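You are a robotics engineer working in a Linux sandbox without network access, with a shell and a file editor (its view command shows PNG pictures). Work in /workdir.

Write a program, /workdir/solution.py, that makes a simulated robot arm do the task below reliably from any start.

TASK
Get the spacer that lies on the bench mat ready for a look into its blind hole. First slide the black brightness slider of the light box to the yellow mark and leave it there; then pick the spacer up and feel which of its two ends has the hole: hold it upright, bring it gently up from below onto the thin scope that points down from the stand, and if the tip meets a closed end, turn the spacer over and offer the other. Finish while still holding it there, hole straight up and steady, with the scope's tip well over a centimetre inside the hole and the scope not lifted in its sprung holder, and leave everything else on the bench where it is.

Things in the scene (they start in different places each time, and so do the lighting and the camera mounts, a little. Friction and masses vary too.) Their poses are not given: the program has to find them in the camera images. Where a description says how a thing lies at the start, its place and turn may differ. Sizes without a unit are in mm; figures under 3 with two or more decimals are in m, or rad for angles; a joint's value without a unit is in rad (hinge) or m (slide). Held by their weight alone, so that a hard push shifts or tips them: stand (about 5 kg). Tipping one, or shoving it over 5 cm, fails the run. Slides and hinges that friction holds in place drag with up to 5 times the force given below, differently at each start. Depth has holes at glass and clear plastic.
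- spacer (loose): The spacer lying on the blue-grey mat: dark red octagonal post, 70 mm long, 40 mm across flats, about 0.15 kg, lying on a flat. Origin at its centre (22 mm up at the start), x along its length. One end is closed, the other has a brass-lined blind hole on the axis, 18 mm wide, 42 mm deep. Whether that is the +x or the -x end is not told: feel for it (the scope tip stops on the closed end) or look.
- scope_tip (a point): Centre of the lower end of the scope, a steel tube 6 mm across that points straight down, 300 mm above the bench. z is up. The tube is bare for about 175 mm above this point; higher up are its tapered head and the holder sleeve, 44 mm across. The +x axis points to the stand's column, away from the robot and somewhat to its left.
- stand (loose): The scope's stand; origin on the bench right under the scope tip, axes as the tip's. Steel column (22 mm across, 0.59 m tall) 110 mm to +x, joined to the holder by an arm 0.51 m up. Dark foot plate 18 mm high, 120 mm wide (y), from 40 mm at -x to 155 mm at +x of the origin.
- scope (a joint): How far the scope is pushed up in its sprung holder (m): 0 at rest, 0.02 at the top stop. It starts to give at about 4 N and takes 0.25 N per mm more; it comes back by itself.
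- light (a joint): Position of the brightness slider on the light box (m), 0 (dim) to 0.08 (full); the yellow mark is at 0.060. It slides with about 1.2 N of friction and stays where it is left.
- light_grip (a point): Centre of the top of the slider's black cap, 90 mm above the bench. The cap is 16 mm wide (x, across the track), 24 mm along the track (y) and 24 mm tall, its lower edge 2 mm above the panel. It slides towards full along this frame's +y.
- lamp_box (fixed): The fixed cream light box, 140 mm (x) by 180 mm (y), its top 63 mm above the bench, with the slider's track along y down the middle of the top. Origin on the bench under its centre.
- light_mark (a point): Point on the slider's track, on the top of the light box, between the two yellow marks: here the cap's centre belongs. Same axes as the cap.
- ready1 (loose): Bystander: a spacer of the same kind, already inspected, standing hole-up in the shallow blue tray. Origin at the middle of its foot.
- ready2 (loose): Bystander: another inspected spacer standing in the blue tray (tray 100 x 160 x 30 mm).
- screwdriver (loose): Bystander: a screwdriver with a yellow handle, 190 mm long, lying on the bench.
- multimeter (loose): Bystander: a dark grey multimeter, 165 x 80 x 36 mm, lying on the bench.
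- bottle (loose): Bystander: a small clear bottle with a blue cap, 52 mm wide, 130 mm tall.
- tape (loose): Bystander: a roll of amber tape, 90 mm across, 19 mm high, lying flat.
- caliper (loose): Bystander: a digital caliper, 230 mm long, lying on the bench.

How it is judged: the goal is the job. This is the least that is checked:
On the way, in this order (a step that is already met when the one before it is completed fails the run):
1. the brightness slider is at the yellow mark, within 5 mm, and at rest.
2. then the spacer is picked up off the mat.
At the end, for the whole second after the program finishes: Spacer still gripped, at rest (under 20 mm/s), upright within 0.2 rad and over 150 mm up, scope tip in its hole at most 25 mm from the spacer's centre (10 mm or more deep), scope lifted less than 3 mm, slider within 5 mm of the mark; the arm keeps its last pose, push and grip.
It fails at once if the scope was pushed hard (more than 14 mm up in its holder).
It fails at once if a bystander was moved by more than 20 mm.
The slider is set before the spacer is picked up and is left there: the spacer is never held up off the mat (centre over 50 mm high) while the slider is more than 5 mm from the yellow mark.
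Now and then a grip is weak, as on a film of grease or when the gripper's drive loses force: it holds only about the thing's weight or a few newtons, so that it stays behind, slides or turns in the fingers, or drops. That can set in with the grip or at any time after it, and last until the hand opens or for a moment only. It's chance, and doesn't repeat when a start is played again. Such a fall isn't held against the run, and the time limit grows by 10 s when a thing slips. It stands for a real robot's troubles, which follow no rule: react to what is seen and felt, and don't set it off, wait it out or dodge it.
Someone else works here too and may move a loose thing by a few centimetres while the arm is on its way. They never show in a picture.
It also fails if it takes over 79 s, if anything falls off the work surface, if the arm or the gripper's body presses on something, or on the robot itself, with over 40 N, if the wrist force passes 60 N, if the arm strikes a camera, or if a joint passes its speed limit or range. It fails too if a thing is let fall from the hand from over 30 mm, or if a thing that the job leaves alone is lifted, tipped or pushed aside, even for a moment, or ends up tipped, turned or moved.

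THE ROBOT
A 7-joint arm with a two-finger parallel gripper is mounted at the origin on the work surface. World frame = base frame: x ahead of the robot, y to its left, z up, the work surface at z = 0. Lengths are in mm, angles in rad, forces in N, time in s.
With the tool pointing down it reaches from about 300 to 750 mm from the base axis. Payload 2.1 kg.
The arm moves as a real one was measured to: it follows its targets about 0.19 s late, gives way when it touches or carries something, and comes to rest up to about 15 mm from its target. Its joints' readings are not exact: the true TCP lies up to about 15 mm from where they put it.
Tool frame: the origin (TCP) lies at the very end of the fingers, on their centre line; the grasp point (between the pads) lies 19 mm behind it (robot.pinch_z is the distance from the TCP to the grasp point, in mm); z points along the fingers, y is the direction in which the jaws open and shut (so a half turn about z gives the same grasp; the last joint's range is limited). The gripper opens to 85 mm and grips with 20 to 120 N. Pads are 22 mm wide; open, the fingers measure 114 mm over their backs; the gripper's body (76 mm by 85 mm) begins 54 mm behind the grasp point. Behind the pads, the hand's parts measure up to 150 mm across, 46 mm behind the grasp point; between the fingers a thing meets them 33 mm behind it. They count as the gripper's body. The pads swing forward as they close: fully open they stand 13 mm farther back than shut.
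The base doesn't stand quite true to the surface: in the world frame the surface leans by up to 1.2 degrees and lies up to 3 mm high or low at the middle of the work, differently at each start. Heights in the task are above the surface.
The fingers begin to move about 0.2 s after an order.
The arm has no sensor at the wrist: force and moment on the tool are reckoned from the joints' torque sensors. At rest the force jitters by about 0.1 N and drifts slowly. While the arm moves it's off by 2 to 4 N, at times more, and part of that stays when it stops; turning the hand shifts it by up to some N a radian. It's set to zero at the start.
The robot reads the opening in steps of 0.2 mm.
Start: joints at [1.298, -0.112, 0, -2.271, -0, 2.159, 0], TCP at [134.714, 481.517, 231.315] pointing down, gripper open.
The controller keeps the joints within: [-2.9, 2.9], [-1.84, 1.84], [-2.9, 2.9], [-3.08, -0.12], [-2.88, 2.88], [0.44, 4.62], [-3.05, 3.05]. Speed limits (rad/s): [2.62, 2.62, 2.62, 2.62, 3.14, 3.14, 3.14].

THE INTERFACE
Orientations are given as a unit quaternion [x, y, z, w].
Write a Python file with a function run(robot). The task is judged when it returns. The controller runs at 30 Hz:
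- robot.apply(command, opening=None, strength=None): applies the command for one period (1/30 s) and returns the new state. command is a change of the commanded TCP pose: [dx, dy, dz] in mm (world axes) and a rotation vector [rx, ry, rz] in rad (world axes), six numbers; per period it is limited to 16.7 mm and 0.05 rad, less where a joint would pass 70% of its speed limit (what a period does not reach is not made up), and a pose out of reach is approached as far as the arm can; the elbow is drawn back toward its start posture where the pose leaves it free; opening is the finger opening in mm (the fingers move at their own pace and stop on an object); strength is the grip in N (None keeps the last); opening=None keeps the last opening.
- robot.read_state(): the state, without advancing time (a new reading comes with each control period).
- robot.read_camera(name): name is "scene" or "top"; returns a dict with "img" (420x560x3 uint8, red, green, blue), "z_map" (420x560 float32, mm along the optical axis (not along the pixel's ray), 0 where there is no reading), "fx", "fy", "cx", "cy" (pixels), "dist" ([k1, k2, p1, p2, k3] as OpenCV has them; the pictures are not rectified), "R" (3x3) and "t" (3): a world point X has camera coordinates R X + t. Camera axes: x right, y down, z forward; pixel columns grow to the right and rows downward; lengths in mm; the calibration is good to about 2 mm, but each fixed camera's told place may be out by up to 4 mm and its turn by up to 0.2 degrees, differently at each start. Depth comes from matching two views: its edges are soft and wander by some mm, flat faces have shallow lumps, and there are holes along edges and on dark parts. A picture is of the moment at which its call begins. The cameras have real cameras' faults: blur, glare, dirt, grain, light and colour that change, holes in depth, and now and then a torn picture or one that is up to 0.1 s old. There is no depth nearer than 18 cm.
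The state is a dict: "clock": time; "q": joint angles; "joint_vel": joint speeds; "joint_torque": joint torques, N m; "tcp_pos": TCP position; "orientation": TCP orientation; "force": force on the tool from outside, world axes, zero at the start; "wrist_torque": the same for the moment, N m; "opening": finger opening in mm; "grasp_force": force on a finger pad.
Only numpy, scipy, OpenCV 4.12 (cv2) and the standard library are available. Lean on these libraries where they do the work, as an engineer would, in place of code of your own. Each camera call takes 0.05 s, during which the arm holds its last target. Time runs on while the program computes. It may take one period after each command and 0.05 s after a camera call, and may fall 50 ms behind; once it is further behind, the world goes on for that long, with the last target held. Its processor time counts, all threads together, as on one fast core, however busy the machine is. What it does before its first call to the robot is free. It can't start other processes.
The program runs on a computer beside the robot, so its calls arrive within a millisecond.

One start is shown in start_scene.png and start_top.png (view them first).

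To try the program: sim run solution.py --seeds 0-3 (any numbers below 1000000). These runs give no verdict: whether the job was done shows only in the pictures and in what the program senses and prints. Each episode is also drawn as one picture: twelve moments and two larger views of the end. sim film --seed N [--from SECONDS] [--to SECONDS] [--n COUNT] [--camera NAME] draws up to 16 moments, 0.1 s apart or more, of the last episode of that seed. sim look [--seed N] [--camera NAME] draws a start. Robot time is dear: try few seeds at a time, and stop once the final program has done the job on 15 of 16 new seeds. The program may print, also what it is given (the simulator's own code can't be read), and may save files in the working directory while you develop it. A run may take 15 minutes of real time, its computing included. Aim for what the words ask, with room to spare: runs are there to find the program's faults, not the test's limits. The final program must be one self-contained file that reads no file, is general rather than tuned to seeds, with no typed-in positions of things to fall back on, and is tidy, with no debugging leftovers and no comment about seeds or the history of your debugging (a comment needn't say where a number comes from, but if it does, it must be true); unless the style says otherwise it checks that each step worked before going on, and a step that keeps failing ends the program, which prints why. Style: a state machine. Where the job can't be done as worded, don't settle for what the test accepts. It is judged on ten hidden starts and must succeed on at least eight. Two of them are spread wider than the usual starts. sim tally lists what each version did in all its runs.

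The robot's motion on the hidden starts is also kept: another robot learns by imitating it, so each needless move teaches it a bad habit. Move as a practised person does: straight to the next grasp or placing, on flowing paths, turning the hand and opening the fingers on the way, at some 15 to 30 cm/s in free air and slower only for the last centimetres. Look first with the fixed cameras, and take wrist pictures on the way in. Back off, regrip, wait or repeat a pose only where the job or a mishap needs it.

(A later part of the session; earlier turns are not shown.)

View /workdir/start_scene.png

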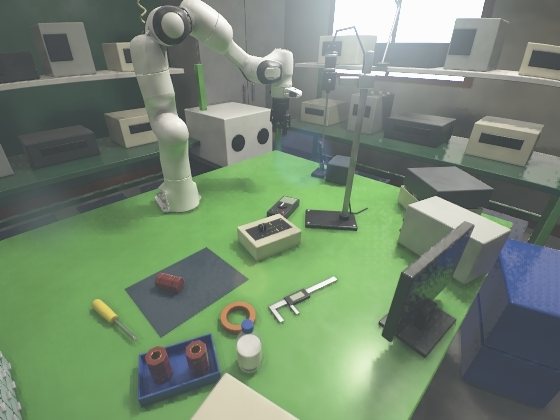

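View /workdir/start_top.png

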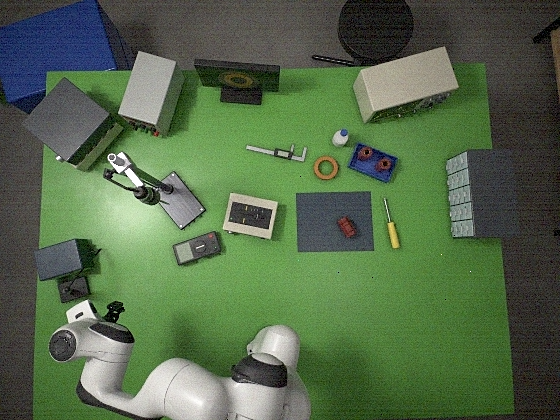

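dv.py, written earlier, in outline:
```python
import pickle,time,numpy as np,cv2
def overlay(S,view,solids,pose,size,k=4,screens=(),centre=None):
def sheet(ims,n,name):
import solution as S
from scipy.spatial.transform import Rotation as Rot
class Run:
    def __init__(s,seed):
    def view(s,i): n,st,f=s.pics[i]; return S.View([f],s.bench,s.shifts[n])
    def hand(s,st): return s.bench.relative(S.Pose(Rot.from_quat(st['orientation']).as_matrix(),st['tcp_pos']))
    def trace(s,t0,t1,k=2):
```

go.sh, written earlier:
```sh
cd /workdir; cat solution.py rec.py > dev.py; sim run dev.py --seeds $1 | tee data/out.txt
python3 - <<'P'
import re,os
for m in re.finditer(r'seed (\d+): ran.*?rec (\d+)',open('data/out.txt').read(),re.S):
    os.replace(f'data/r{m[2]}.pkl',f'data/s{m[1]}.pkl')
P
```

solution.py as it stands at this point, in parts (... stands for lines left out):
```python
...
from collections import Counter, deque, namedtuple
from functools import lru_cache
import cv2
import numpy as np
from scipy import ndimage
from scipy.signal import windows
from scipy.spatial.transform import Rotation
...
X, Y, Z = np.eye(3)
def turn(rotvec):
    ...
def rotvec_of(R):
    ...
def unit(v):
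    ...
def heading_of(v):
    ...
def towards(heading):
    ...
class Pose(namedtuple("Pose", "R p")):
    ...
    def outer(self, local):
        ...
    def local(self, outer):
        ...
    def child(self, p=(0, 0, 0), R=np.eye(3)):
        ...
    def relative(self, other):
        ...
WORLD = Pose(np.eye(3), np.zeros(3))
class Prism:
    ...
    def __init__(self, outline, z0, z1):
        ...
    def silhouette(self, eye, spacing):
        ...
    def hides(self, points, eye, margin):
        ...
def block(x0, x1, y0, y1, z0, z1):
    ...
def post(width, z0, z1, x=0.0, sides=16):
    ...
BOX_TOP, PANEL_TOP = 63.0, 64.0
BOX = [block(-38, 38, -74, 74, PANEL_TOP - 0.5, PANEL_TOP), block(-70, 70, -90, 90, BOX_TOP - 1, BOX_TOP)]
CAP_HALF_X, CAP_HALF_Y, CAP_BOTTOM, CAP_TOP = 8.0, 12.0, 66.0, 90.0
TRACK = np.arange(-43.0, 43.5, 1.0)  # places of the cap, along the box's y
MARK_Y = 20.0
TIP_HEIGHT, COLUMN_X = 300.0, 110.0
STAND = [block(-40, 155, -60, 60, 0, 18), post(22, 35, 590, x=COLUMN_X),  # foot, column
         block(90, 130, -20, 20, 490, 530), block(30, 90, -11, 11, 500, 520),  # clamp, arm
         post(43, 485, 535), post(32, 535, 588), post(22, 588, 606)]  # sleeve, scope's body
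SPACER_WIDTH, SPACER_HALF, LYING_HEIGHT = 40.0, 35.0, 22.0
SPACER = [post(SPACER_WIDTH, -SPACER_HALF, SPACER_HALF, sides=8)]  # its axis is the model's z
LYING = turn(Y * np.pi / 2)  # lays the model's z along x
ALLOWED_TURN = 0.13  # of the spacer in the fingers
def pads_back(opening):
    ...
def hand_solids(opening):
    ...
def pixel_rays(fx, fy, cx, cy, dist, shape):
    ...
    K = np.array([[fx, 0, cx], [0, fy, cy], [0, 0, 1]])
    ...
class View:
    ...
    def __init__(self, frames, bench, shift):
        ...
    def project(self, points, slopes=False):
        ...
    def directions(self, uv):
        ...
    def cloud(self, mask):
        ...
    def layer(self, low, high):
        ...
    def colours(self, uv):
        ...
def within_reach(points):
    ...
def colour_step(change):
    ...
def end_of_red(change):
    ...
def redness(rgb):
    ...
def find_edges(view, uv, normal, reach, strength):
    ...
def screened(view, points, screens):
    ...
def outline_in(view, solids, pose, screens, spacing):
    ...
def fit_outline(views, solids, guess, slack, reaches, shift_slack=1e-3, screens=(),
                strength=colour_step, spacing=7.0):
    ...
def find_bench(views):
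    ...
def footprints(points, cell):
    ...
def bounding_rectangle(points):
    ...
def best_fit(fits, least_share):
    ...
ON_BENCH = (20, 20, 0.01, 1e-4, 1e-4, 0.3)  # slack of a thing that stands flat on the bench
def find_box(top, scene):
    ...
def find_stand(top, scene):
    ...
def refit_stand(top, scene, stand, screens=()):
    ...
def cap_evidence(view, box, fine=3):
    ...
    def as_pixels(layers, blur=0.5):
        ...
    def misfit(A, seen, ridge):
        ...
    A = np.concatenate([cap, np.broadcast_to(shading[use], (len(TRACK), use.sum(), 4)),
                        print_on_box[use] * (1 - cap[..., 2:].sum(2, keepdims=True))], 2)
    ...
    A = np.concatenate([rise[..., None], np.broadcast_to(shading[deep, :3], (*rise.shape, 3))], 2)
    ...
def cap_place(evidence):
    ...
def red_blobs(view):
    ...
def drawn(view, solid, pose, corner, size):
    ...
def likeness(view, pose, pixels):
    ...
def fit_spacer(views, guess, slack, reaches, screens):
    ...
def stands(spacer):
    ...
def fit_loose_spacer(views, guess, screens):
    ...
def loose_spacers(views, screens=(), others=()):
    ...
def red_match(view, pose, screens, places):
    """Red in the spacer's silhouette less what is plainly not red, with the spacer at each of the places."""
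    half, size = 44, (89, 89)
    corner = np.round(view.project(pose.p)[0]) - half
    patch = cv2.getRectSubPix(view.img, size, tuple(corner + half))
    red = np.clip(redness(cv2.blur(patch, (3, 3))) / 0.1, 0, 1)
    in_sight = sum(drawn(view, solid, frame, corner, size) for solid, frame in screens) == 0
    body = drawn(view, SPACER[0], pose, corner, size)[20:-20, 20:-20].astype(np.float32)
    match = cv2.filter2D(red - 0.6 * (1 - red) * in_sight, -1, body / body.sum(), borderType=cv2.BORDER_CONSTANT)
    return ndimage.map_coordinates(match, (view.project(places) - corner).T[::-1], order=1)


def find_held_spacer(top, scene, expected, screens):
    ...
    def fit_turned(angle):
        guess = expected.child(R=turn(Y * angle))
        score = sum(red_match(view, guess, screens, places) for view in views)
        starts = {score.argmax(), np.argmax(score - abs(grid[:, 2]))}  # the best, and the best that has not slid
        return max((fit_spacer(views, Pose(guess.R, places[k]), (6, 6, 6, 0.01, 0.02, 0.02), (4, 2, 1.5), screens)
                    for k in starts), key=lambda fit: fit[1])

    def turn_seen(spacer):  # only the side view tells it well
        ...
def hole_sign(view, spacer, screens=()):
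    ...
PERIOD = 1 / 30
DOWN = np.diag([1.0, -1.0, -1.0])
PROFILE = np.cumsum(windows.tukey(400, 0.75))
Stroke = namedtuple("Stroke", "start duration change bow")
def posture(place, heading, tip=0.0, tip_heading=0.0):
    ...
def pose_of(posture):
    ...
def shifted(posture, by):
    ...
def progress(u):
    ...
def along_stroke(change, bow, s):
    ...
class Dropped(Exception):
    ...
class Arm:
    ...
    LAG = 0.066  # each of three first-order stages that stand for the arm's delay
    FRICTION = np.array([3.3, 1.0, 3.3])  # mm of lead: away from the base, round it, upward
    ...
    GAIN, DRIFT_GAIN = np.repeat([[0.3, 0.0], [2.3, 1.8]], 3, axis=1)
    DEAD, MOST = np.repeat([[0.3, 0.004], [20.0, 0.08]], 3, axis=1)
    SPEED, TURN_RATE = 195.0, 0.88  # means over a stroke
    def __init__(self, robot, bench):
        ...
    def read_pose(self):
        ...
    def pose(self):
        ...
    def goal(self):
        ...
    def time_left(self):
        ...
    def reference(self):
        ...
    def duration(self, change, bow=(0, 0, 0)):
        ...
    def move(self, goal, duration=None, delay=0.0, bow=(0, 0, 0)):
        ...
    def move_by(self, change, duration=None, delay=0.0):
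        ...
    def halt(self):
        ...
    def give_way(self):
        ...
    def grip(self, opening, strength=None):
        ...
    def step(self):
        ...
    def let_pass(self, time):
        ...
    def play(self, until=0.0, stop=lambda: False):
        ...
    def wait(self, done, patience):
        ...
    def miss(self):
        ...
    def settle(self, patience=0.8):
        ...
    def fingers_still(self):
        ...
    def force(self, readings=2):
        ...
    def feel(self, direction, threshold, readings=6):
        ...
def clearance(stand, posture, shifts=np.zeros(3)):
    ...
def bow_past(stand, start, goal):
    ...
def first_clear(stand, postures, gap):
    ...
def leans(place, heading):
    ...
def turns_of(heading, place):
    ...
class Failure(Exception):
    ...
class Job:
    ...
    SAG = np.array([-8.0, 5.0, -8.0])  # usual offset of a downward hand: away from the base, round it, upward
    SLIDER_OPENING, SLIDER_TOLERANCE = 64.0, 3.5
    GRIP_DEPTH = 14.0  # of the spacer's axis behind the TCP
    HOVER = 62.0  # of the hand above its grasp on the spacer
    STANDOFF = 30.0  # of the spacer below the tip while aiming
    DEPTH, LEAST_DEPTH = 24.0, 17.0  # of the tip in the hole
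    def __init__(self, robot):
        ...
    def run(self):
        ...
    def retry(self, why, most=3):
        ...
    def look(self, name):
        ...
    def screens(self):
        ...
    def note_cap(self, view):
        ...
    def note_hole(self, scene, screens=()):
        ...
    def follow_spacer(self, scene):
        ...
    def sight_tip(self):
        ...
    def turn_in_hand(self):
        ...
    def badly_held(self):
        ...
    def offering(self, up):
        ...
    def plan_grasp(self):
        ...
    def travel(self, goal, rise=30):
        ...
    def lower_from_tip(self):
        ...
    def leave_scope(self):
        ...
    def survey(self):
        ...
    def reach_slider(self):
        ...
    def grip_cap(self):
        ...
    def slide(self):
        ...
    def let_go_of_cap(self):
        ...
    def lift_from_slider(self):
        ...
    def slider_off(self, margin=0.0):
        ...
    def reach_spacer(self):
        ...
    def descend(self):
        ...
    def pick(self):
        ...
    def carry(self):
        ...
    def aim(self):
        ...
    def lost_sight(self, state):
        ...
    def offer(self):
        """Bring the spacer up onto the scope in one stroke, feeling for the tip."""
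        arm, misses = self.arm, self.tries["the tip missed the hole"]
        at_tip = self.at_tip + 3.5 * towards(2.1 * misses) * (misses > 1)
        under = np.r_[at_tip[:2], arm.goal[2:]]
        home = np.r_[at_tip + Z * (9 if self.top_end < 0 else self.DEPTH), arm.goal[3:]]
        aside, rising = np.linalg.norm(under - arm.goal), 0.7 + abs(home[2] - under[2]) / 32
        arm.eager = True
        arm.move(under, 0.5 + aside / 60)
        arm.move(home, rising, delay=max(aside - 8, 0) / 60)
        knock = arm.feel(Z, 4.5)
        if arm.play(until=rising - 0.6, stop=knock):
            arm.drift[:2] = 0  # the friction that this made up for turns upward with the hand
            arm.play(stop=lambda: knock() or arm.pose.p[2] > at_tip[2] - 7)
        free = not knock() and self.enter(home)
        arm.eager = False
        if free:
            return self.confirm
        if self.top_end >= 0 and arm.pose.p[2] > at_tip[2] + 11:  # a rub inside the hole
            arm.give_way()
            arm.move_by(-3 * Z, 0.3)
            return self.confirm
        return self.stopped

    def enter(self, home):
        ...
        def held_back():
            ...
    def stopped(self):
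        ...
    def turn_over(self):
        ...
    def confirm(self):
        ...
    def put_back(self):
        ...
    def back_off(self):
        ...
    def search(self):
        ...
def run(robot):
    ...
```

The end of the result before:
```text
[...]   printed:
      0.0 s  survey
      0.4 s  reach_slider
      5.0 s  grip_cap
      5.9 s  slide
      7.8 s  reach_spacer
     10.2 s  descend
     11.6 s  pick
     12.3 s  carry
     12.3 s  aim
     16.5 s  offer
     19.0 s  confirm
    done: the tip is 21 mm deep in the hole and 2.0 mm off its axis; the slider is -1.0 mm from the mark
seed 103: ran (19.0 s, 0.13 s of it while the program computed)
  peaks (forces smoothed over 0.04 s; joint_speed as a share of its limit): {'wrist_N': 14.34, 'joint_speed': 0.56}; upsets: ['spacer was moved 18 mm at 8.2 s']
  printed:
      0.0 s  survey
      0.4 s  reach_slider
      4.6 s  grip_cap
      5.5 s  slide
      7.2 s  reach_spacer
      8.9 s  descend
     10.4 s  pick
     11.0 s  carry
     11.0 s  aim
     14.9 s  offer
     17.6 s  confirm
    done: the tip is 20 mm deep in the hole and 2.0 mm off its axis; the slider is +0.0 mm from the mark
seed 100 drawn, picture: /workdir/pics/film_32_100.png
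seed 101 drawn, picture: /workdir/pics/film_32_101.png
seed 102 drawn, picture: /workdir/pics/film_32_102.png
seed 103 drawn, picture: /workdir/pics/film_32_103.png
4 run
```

```bash
cd /workdir && sim run solution.py --seeds 104-109
```

View /workdir/pics/film_32_101.png

```text
seed 104: ran (19.77 s, 0.13 s of it while the program computed)
  peaks (forces smoothed over 0.04 s; joint_speed as a share of its limit): {'wrist_N': 10.87, 'joint_speed': 0.33}
  printed:
      0.0 s  survey
      0.4 s  reach_slider
      4.4 s  grip_cap
      5.4 s  slide
      7.1 s  reach_spacer
      9.2 s  descend
     10.6 s  pick
     11.3 s  carry
     11.3 s  aim
     15.2 s  offer
     18.3 s  confirm
    done: the tip is 22 mm deep in the hole and 0.9 mm off its axis; the slider is +1.0 mm from the mark
seed 105: ran (30.83 s, 0.2 s of it while the program computed)
  peaks (forces smoothed over 0.04 s; joint_speed as a share of its limit): {'wrist_N': 12.77, 'joint_speed': 0.52}; upsets: ['spacer was moved 29 mm at 8.6 s']
  printed:
      0.0 s  survey
      0.4 s  reach_slider
      4.6 s  grip_cap
      5.5 s  slide
      7.3 s  reach_spacer
      9.2 s  descend
     10.6 s  pick
     11.3 s  carry
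     11.3 s  aim
     14.7 s  offer
     16.9 s  confirm
     17.1 s  stopped
             the tip met a closed end
     17.1 s  turn_over
     17.3 s  aim
     21.0 s  offer
     22.7 s  stopped
             the tip met a closed end
     22.7 s  turn_over
     22.9 s  aim
     26.6 s  offer
     29.4 s  confirm
    done: the tip is 22 mm deep in the hole and 1.6 mm off its axis; the slider is +1.3 mm from the mark
seed 106: ran (19.68 s, 0.12 s of it while the program computed)
  peaks (forces smoothed over 0.04 s; joint_speed as a share of its limit): {'wrist_N': 13.0, 'joint_speed': 0.58}
  printed:
      0.0 s  survey
      0.4 s  reach_slider
      5.0 s  grip_cap
      5.9 s  slide
      7.8 s  reach_spacer
      9.5 s  descend
     11.0 s  pick
     11.7 s  carry
     11.7 s  aim
     15.6 s  offer
     18.2 s  confirm
    done: the tip is 21 mm deep in the hole and 2.5 mm off its axis; the slider is +0.3 mm from the mark
seed 107: ran (19.72 s, 0.12 s of it while the program computed)
  peaks (forces smoothed over 0.04 s; joint_speed as a share of its limit): {'wrist_N': 12.89, 'joint_speed': 0.59}
  printed:
      0.0 s  survey
      0.4 s  reach_slider
      5.0 s  grip_cap
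      6.0 s  slide
      8.0 s  reach_spacer
      9.6 s  descend
     11.0 s  pick
     11.7 s  carry
     11.7 s  aim
     15.5 s  offer
     18.3 s  confirm
    done: the tip is 22 mm deep in the hole and 1.4 mm off its axis; the slider is +1.0 mm from the mark
seed 108: ran (18.94 s, 0.11 s of it while the program computed)
  peaks (forces smoothed over 0.04 s; joint_speed as a share of its limit): {'wrist_N': 13.03, 'joint_speed': 0.6}; upsets: ['spacer was moved 27 mm at 3.6 s']
  printed:
      0.0 s  survey
      0.4 s  reach_slider
      5.2 s  grip_cap
      6.1 s  slide
      8.0 s  reach_spacer
      9.3 s  descend
     10.7 s  pick
     11.4 s  carry
     11.4 s  aim
     14.8 s  offer
     17.5 s  confirm
    done: the tip is 22 mm deep in the hole and 1.8 mm off its axis; the slider is +1.8 mm from the mark
seed 109: ran (19.21 s, 0.11 s of it while the program computed)
  peaks (forces smoothed over 0.04 s; joint_speed as a share of its limit): {'wrist_N': 13.13, 'joint_speed': 0.54}
  printed:
      0.0 s  survey
      0.4 s  reach_slider
      4.7 s  grip_cap
      5.6 s  slide
      7.4 s  reach_spacer
      9.3 s  descend
     10.7 s  pick
     11.4 s  carry
     11.4 s  aim
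     15.1 s  offer
     17.8 s  confirm
    done: the tip is 24 mm deep in the hole and 2.7 mm off its axis; the slider is +1.0 mm from the mark
seed 104 drawn, picture: /workdir/pics/film_38_104.png
seed 105 drawn, picture: /workdir/pics/film_38_105.png
seed 106 drawn, picture: /workdir/pics/film_38_106.png
seed 107 drawn, picture: /workdir/pics/film_38_107.png
seed 108 drawn, picture: /workdir/pics/film_38_108.png
seed 109 drawn, picture: /workdir/pics/film_38_109.png
6 run
```

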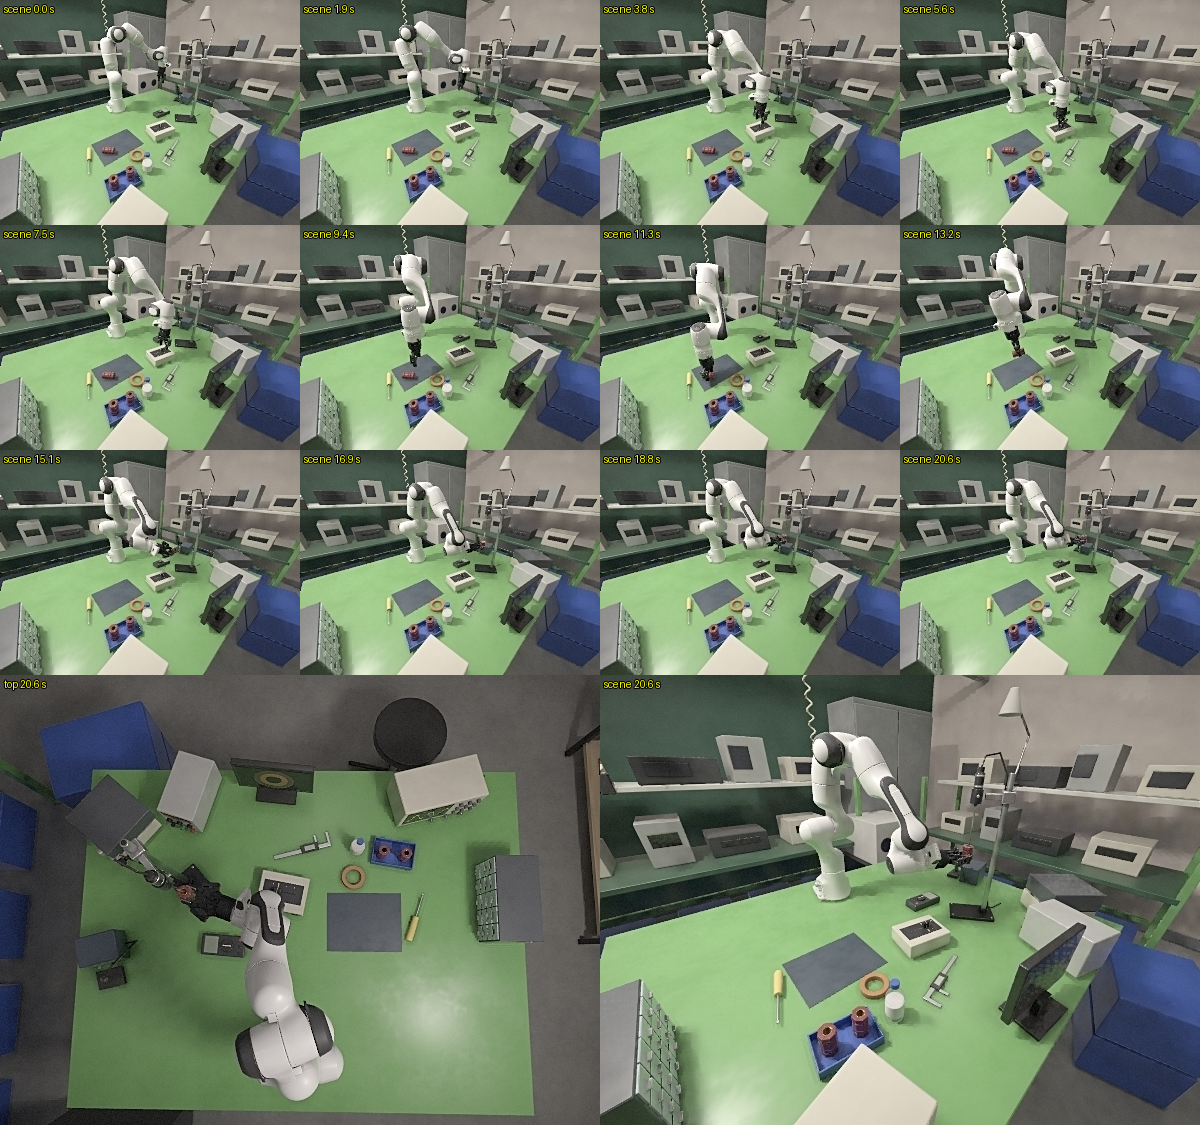

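```bash
cd /workdir && bash go.sh 105 && cat > v3.py <<'P'
from dv import *
r=Run(105); tip=r.stand.outer(280*S.Z)
ims=[crop(r.view(i),tip,(300,300),6) for i in range(10,len(r.pics))]
sheet(ims,4,'a')
P
python3 v3.py
```

View /workdir/pics/a.png

```text
seed 105: ran (30.81 s, 0.21 s of it while the program computed)
  peaks (forces smoothed over 0.04 s; joint_speed as a share of its limit): {'wrist_N': 12.75, 'joint_speed': 0.52}; upsets: ['spacer was moved 29 mm at 8.6 s']
  printed:
      0.0 s  survey
      0.4 s  reach_slider
      4.5 s  grip_cap
      5.5 s  slide
      7.2 s  reach_spacer
      9.2 s  descend
     10.6 s  pick
     11.3 s  carry
     11.3 s  aim
          way [-8.6 21.2 29.3] in hand [  6.   18.1 -24.9] turn 0.01 top -1.0 off [-8.   3.4 -6.9]
     14.7 s  offer
     16.9 s  confirm
          way [ 1.7 -1.9 -4.4] in hand [  3.3  17.7 -23.3] turn 0.03 top -1.0 off [-8.   3.4 -6.9]
     17.0 s  stopped
             the tip met a closed end
     17.0 s  turn_over
     17.3 s  aim
          way [ 15.6 -19.7  25.6] in hand [ -2.3   1.8 -13.9] turn -0.01 top -1.0 off [-8.   3.4 -6.9]
     21.0 s  offer
     22.7 s  stopped
             the tip met a closed end
     22.7 s  turn_over
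     22.9 s  aim
          way [-1.  -0.1 37.4] in hand [ -4.2  -1.9 -13.3] turn 0.01 top 1.0 off [-8.   3.4 -6.9]
     26.6 s  offer
     29.4 s  confirm
          way [  2.    0.3 -22.4] in hand [ -4.4  -1.6 -13.1] turn -0.00 top 1.0 off [-8.   3.4 -6.9]
    done: the tip is 22 mm deep in the hole and 2.0 mm off its axis; the slider is +1.1 mm from the mark
    rec 542020
seed 105 drawn, picture: /workdir/pics/film_39_105.png
1 run
```

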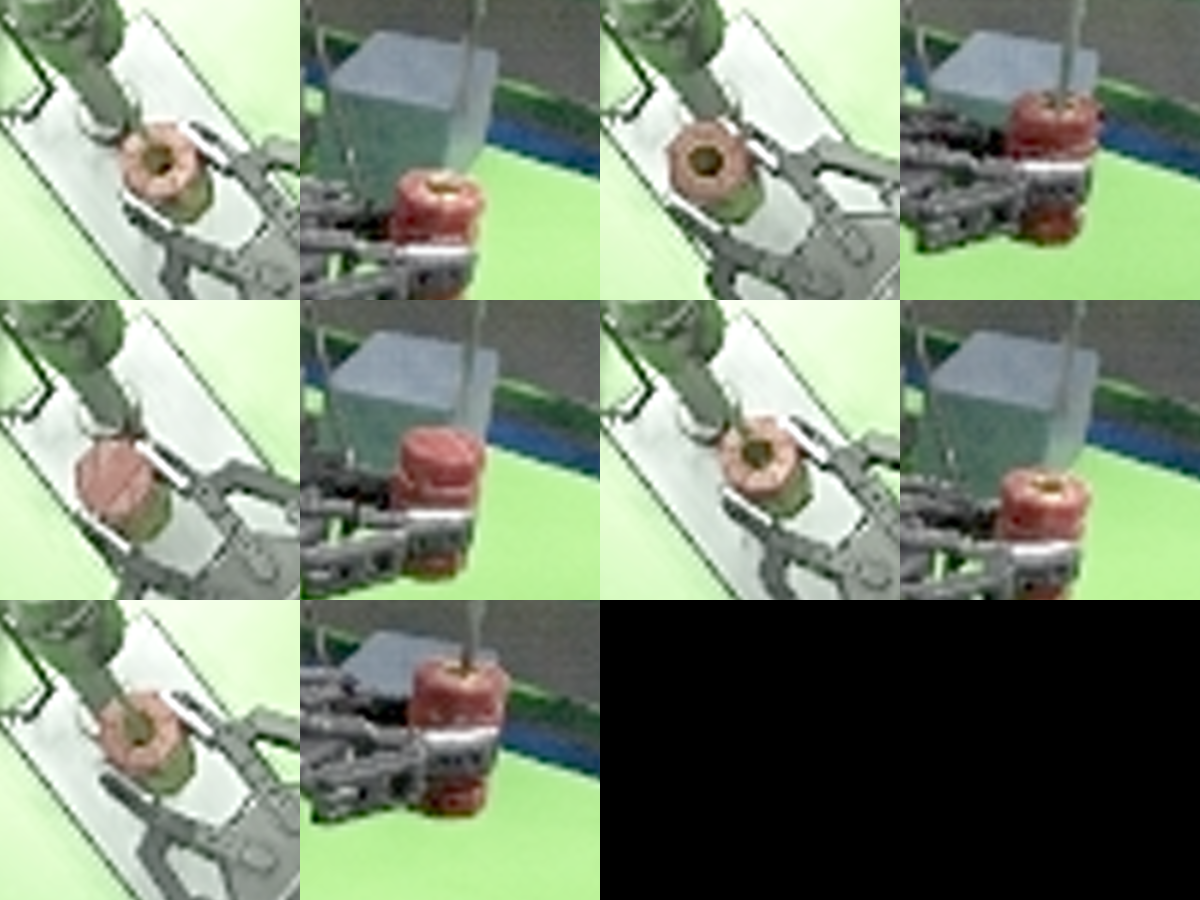

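```bash
cd /workdir && cat held.py; cat > v4.py <<'P'
from dv import *
r=Run(105)
ims=[]
for i in (10,12,14,16):
    top,scene=r.view(i),r.view(i+1); st=r.pics[i][1]; hand=r.hand(st)
    screens=[(s,hand) for s in S.hand_solids(st['opening'])]
    stand=S.refit_stand(top,scene,r.stand,screens); print('shift',top.shift,scene.shift,r.shifts)
    screens+=[(s,stand) for s in S.STAND[1:]]
    exp=hand.child(-14*S.Z,S.LYING)
    steps=np.arange(-30,31,5.); grid=np.stack(np.meshgrid(steps[2:-2],steps[3:-3],steps),-1).reshape(-1,3); places=exp.outer(grid)
    a,b=[S.red_match(v,exp,screens,places) for v in (top,scene)]
    k=(a+b).argmax(); print('best',grid[k],a[k],b[k],'top best',grid[a.argmax()],a.max(),'scene',grid[b.argmax()],b.max())
    for g in (grid[k],np.zeros(3)):
        p,sh=S.fit_spacer([top,scene],S.Pose(exp.R,exp.outer(g)),(6,6,6,.01,.02,.02),(4,2,1.5),screens); print('   ',g,hand.local(p.p),sh)
    sp=S.find_held_spacer(top,scene,exp,screens); print(hand.local(sp.p))
    for v in (top,scene):
        ims.append(overlay(S,v,S.SPACER,sp,(300,300),6,screens,centre=exp.p))
        v.img=np.repeat(np.clip(S.redness(cv2.blur(v.img,(3,3)))/.1,0,1)[...,None]*255,3,2); ims.append(crop(v,exp.p,(300,300),6))
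sheet(ims,4,'a')
P
python3 v4.py
```

View /workdir/pics/a.png

```text
from dv import *
import sys
for seed in map(int,sys.argv[1:]):
    r=Run(seed)
    for i,(n,st,f) in enumerate(r.pics):
        h=r.hand(st)
        if abs(h.R[2,2])<.1 and n=='top' and 35<st['opening']<44:
            vs=[r.view(i),r.view(i+1)]; scr=[(s,h) for s in S.hand_solids(40)]+[(s,r.stand) for s in S.STAND[1:]]
            S.refit_stand(*vs,r.stand,scr[:4]); out=[]
            for dx,th in((0,0),(15,0),(-15,0),(0,.2),(0,-.2),(0,.6),(0,-1)):
                sp=S.find_held_spacer(*vs,h.child((dx,0,-15),S.LYING@S.turn(S.Y*th)),scr); out.append('None' if sp is None else '%s %.2f'%(h.local(sp.p).round().astype(int),(h.R.T@sp.R[:,2])[2]))
            print(seed,' | '.join(out))
shift [-0.3  -0.85] [-0.68  0.61] {'top': array([-0.74, -0.64]), 'scene': array([-1.07,  0.02])}
best [20. 15.  0.] -0.19716074 0.24722426 top best [ 20.  15. -30.] -0.15072985 scene [  0. -15. -15.] 0.27849925
    [20. 15.  0.] [  5.91  18.04 -24.76] 0.6338028169014085
    [0. 0. 0.] [ -3.71  -2.2  -13.11] 0.921875
[  5.91  18.04 -24.76]
shift [-0.37 -0.99] [-0.68  0.44] {'top': array([-0.74, -0.64]), 'scene': array([-1.07,  0.02])}
best [15. 15.  5.] -0.21892846 0.3761719 top best [ 20.  15. -30.] -0.13889588 scene [10. 10.  0.] 0.3818701
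    [15. 15.  5.] [  1.33  11.93 -20.31] 0.6231884057971014
    [0. 0. 0.] [ -4.75  -1.33 -13.47] 0.8870967741935484
[  1.33  11.93 -20.31]
shift [-0.29 -0.82] [-0.63  0.52] {'top': array([-0.74, -0.64]), 'scene': array([-1.07,  0.02])}
best [  5.   0. -10.] 0.2291752 0.38090527 top best [ 0.  0. 10.] 0.23428838 scene [ 0. 10. -5.] 0.38241136
    [  5.   0. -10.] [ -2.32   1.6  -13.93] 0.8873239436619719
    [0. 0. 0.] [ -2.03   1.76 -13.8 ] 0.8873239436619719
[ -2.32   1.6  -13.93]
shift [-0.34 -0.81] [-0.65  0.62] {'top': array([-0.74, -0.64]), 'scene': array([-1.07,  0.02])}
best [ 10.   0. -10.] -0.19498381 0.2708841 top best [ 20.  10. -30.] -0.14674912 scene [15. 10. -5.] 0.2708954
    [ 10.   0. -10.] [ -4.3   -2.16 -13.11] 0.921875
    [0. 0. 0.] [ -4.12  -2.13 -13.02] 0.9104477611940298
[ -4.3   -2.16 -13.11]
```

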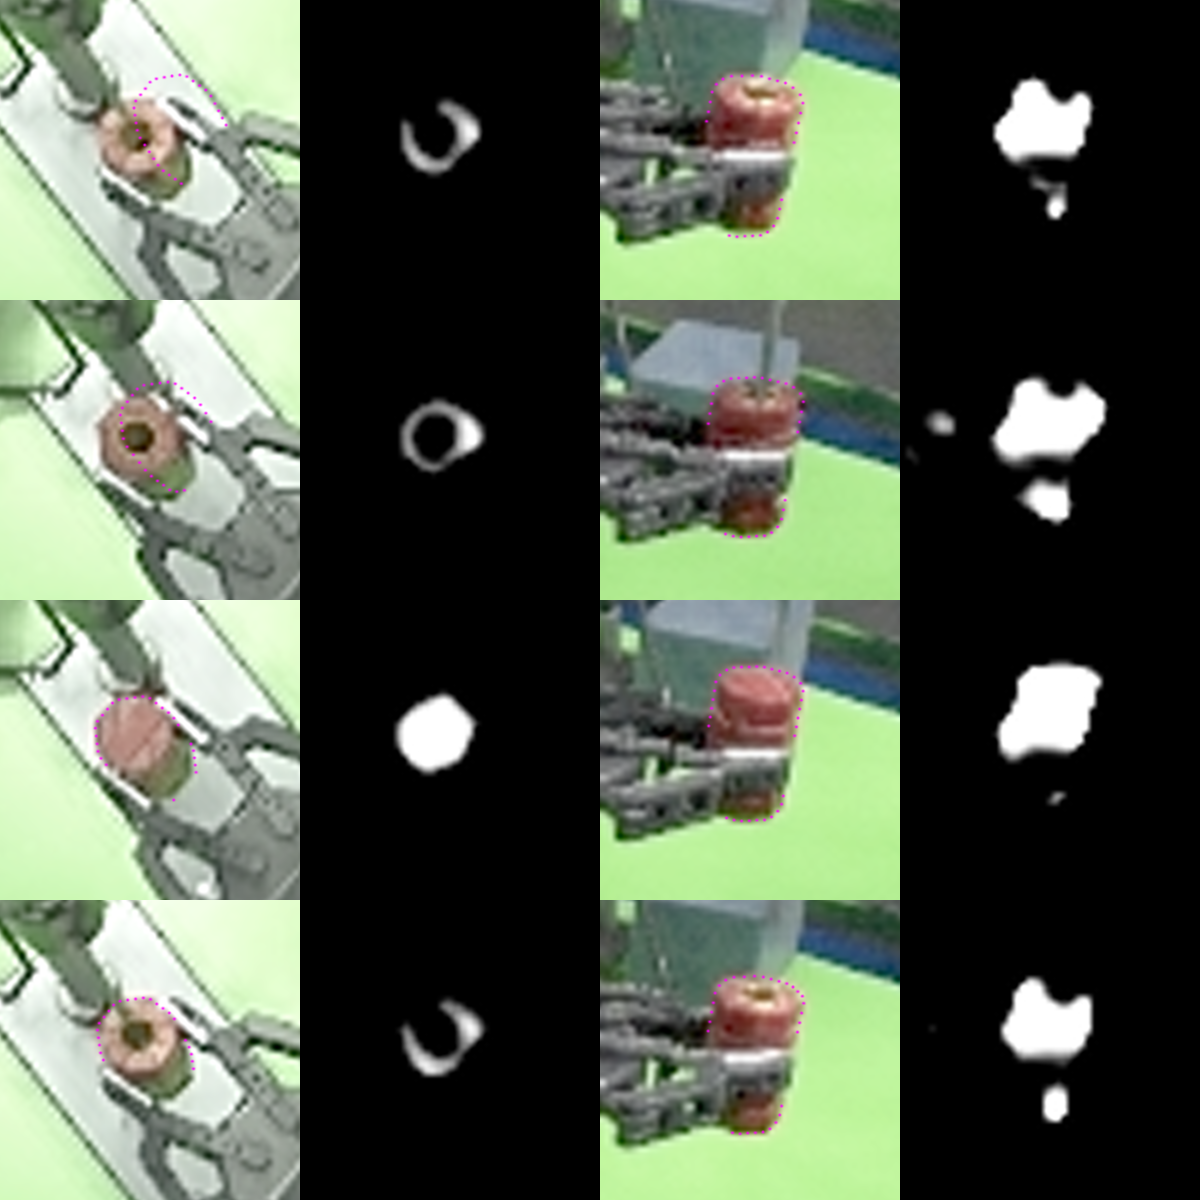

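```bash
cd /workdir && cp solution.py sol_v10.py && cat > held2.py <<'P'
from dv import *
import sys,glob,time
frames=[]
for seed in (0,2,3,1,4,5,6,7,8,9,10,11,12,105):
    try: r=Run(seed)
    except Exception as e: print(seed,e); continue
    for i,(n,st,f) in enumerate(r.pics[:-1]):
        h=r.hand(st)
        if abs(h.R[2,2])<.1 and n=='top' and r.pics[i+1][0]=='scene' and 35<st['opening']<44:
            vs=[r.view(i),r.view(i+1)]; scr=[(s,h) for s in S.hand_solids(40)]+[(s,r.stand) for s in S.STAND[1:]]
            S.refit_stand(*vs,r.stand,scr[:4])
            ref,sh=max((S.fit_spacer(vs,h.child((dx,0,dz),S.LYING),(6,6,6,.01,.02,.02),(4,2,1.5,1.5),scr) for dx in(-8,0,8) for dz in(-10,-18)),key=lambda f:f[1])
            frames.append((seed,vs,scr,h,ref,sh))
rng=np.random.default_rng(0); bad=non=tot=0; T=0
for seed,vs,scr,h,ref,sh in frames:
    out=[]
    per=[S.fit_spacer([v],ref,(.01,)*3+(1e-4,)*3,(1.5,),scr)[1] for v in vs]
    for k in range(8):
        d=rng.uniform(-1,1,3)*(22 if k>3 else 8,9,10); th=0 if k<6 else rng.choice([-1,1])*rng.uniform(.2,1.1)
        exp=S.Pose(h.R@S.LYING@S.turn(S.Y*th),ref.p+h.R@d)
        t=time.time(); sp=S.find_held_spacer(*vs,exp,scr); T+=(time.time()-t)*(k<6); tot+=1
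        if sp is None: out.append(' None'); non+=1
        else:
            e=np.linalg.norm(sp.p-ref.p); a=np.linalg.norm(np.cross(sp.R[:,2],ref.R[:,2])); out.append('%5.1f'%e+('*' if a>.13 else '')); bad+=e>3.5 or a>.13
    print(seed,'%.2f'%sh,np.round(per,2),' '.join(out))
print('bad',bad,'none',non,'of',tot,'time',T/tot*8/6)
P
python3 held2.py | tail -1
python3 - <<'P'
s=open('solution.py').read()
s=s.replace('''    red = np.clip(redness(cv2.blur(patch, (3, 3))) / 0.1, 0, 1)
''','''    r, g, _ = cv2.split(cv2.blur(patch, (3, 3)))
    red = np.clip((r - g) / (r + 25) / 0.08, 0, 1)  # takes in the brass, and red that glare has paled
''')
s=s.replace("red - 0.6 * (1 - red) * in_sight","red - 0.4 * (1 - red) * in_sight")
s=s.replace('''        starts = {score.argmax(), np.argmax(score - abs(grid[:, 2]))}  # the best, and the best that has not slid
''','''        # The best place of all, the best along the axis, the best across it, and the expected one.
        starts = {np.argmax(score - abs(grid) @ fixed) for fixed in ((0, 0, 0), (1, 1, 0), (0, 0, 1), (1, 1, 1))}
''')
open('solution.py','w').write(s)
P
python3 held2.py
```

```text
bad 15 none 0 of 280 time 0.015042147182282946
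0 0.86 [0.86 0.86]   0.4   0.1   0.2   0.3   0.2   0.3   2.1   2.0
0 0.85 [0.92 0.78]   0.2   1.0   1.1   0.4   0.7   1.3   0.9   1.2
2 0.79 [0.71 0.91]   0.3   0.3   0.1   0.2   0.4   0.8   1.5   1.0
2 0.79 [0.63 0.97]   0.4   0.4   0.5   1.1   0.4   0.1   2.4   2.1
2 0.85 [0.74 0.97]   0.1   0.1   0.2   0.1   0.3   0.3   0.4   0.3
3 0.82 [0.58 0.98]   0.4   0.5   0.3   0.3   0.9   0.2   0.2   0.4
3 0.78 [0.52 0.94]   0.3   0.2   0.0   0.6   0.2   0.3   0.4   0.4
1 0.69 [0.59 0.79]   0.7   0.6   0.8   1.5   0.8   0.7   4.3   2.8
1 0.76 [0.59 0.97]   0.3   0.3   0.1   0.4   0.4   0.2   2.1   1.3
4 0.79 [0.56 1.  ]   0.1   0.3   0.2   0.2   0.2   0.4   0.4   0.5
4 0.78 [0.58 1.  ]   0.3   0.2   0.2   0.2   0.5   0.1   0.3   0.5
5 0.72 [0.55 0.86]   1.6   0.6   0.6   1.1   0.4   0.5  11.8*  11.4*
5 0.78 [0.61 0.94]   0.2   0.2   0.8   0.3   0.6   0.5   1.2   1.6
5 0.66 [0.53 0.82]   0.6   0.6   0.3   0.4   0.1   0.6   0.8   0.6
6 0.86 [0.88 0.81]   0.2   0.3   0.7   0.3   0.4   0.1   2.0   1.2
6 0.85 [0.84 0.82]   0.7   0.2   0.7   0.3   0.9   0.5   0.4   0.1
7 0.84 [0.74 0.92]   0.3   0.2   0.1   0.2   0.3   0.2   0.4   0.2
7 0.81 [0.62 0.97]   0.7   0.2   0.3   0.3   0.5   0.3   0.4   0.5
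8 0.79 [0.59 0.97]   0.1   0.2   0.1   0.2   0.4   0.7   0.8   0.8
8 0.82 [0.63 1.  ]   0.3   0.2   0.3   0.1   0.1   0.2   1.0   0.9
9 0.87 [0.68 0.94]   1.2   1.2   0.9   0.7   0.7   0.7   1.1   0.4
9 0.65 [0.53 0.71]   1.1   1.5   1.0   2.5   2.0   1.9   1.1   2.1
10 0.84 [0.62 0.97]   0.3   0.1   0.1   0.1   0.6   0.2   1.3   0.9
10 0.81 [0.69 0.89]   0.1   0.1   0.3   0.1   0.3   0.1   0.5   0.9
10 0.77 [0.65 0.89]   0.1   0.6   0.4   0.3   0.2   0.6   0.5   0.2
10 0.75 [0.63 0.87]   0.3   0.2   0.1   0.2   0.3   2.3   0.2   0.7
11 0.91 [0.84 0.97]   0.4   0.4   0.2   0.3   0.5   0.3   1.2   1.3
11 0.91 [0.88 0.94]   0.3   0.2   0.2   0.2   0.3   0.2   0.5   1.0
12 0.92 [0.79 1.  ]   0.8   0.4   0.2   0.4   0.5   0.2   0.8   0.8
12 0.87 [0.75 0.97]   0.1   0.1   0.2   0.2   0.1   0.2   0.1   0.1
105 0.93 [0.79 1.  ]   0.2   0.2   0.2   0.1   0.1   0.2   0.5   0.2
105 0.89 [0.74 0.97]   0.2   0.1   0.2   0.3   0.2   0.2   0.9   0.3
105 0.89 [0.74 1.  ]   0.1   0.1   0.1   0.1   0.2   0.1   0.4   0.6
105 0.91 [0.8 1. ]   0.1   0.1   0.1   0.2   0.1   0.0   0.2   0.2
105 0.89 [0.73 1.  ]   0.5   0.5   0.7   0.3   0.3   0.1   0.3   0.1
bad 3 none 0 of 280 time 0.020289803686596098
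```

```bash
cd /workdir && sed -i 's/Z \* (9 if self.top_end < 0 else self.DEPTH)/Z * (self.DEPTH \/ 2 if self.top_end < 0 else self.DEPTH)/' solution.py && grep -n "DEPTH / 2" solution.py && awk 'length>120' solution.py; sim run solution.py --seeds 110-115 | tee data/f1.txt | grep -vE "s  (survey|reach_slider|grip_cap|slide|reach_spacer|descend|pick|carry)$|drawn|printed"
```

```text
1192:        home = np.r_[at_tip + Z * (self.DEPTH / 2 if self.top_end < 0 else self.DEPTH), arm.goal[3:]]
seed 110: ran (21.02 s, 0.19 s of it while the program computed)
  peaks (forces smoothed over 0.04 s; joint_speed as a share of its limit): {'wrist_N': 10.03, 'joint_speed': 0.3}
     12.0 s  aim
     16.5 s  offer
     19.6 s  confirm
    done: the tip is 21 mm deep in the hole and 1.4 mm off its axis; the slider is +0.1 mm from the mark
seed 111: ran (19.62 s, 0.19 s of it while the program computed)
  peaks (forces smoothed over 0.04 s; joint_speed as a share of its limit): {'wrist_N': 10.38, 'joint_speed': 0.58}
     12.1 s  aim
     15.6 s  offer
     18.2 s  confirm
    done: the tip is 21 mm deep in the hole and 1.4 mm off its axis; the slider is +0.0 mm from the mark
seed 112: ran (20.16 s, 0.19 s of it while the program computed)
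  peaks (forces smoothed over 0.04 s; joint_speed as a share of its limit): {'wrist_N': 13.61, 'joint_speed': 0.51}
     11.7 s  aim
     16.1 s  offer
     18.7 s  confirm
    done: the tip is 23 mm deep in the hole and 2.5 mm off its axis; the slider is +0.0 mm from the mark
seed 113: ran (19.21 s, 0.14 s of it while the program computed)
  peaks (forces smoothed over 0.04 s; joint_speed as a share of its limit): {'wrist_N': 11.68, 'joint_speed': 0.61}
     11.7 s  aim
     15.2 s  offer
     17.8 s  confirm
    done: the tip is 21 mm deep in the hole and 1.3 mm off its axis; the slider is +1.1 mm from the mark
seed 114: ran (18.55 s, 0.12 s of it while the program computed)
  peaks (forces smoothed over 0.04 s; joint_speed as a share of its limit): {'wrist_N': 12.31, 'joint_speed': 0.6}
     11.2 s  aim
     14.3 s  offer
     17.1 s  confirm
    done: the tip is 19 mm deep in the hole and 0.1 mm off its axis; the slider is +0.0 mm from the mark
seed 115: ran (20.22 s, 0.12 s of it while the program computed)
  peaks (forces smoothed over 0.04 s; joint_speed as a share of its limit): {'wrist_N': 12.19, 'joint_speed': 0.47}
     12.1 s  aim
     16.0 s  offer
     18.8 s  confirm
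    done: the tip is 22 mm deep in the hole and 0.8 mm off its axis; the slider is -1.0 mm from the mark
6 run
```

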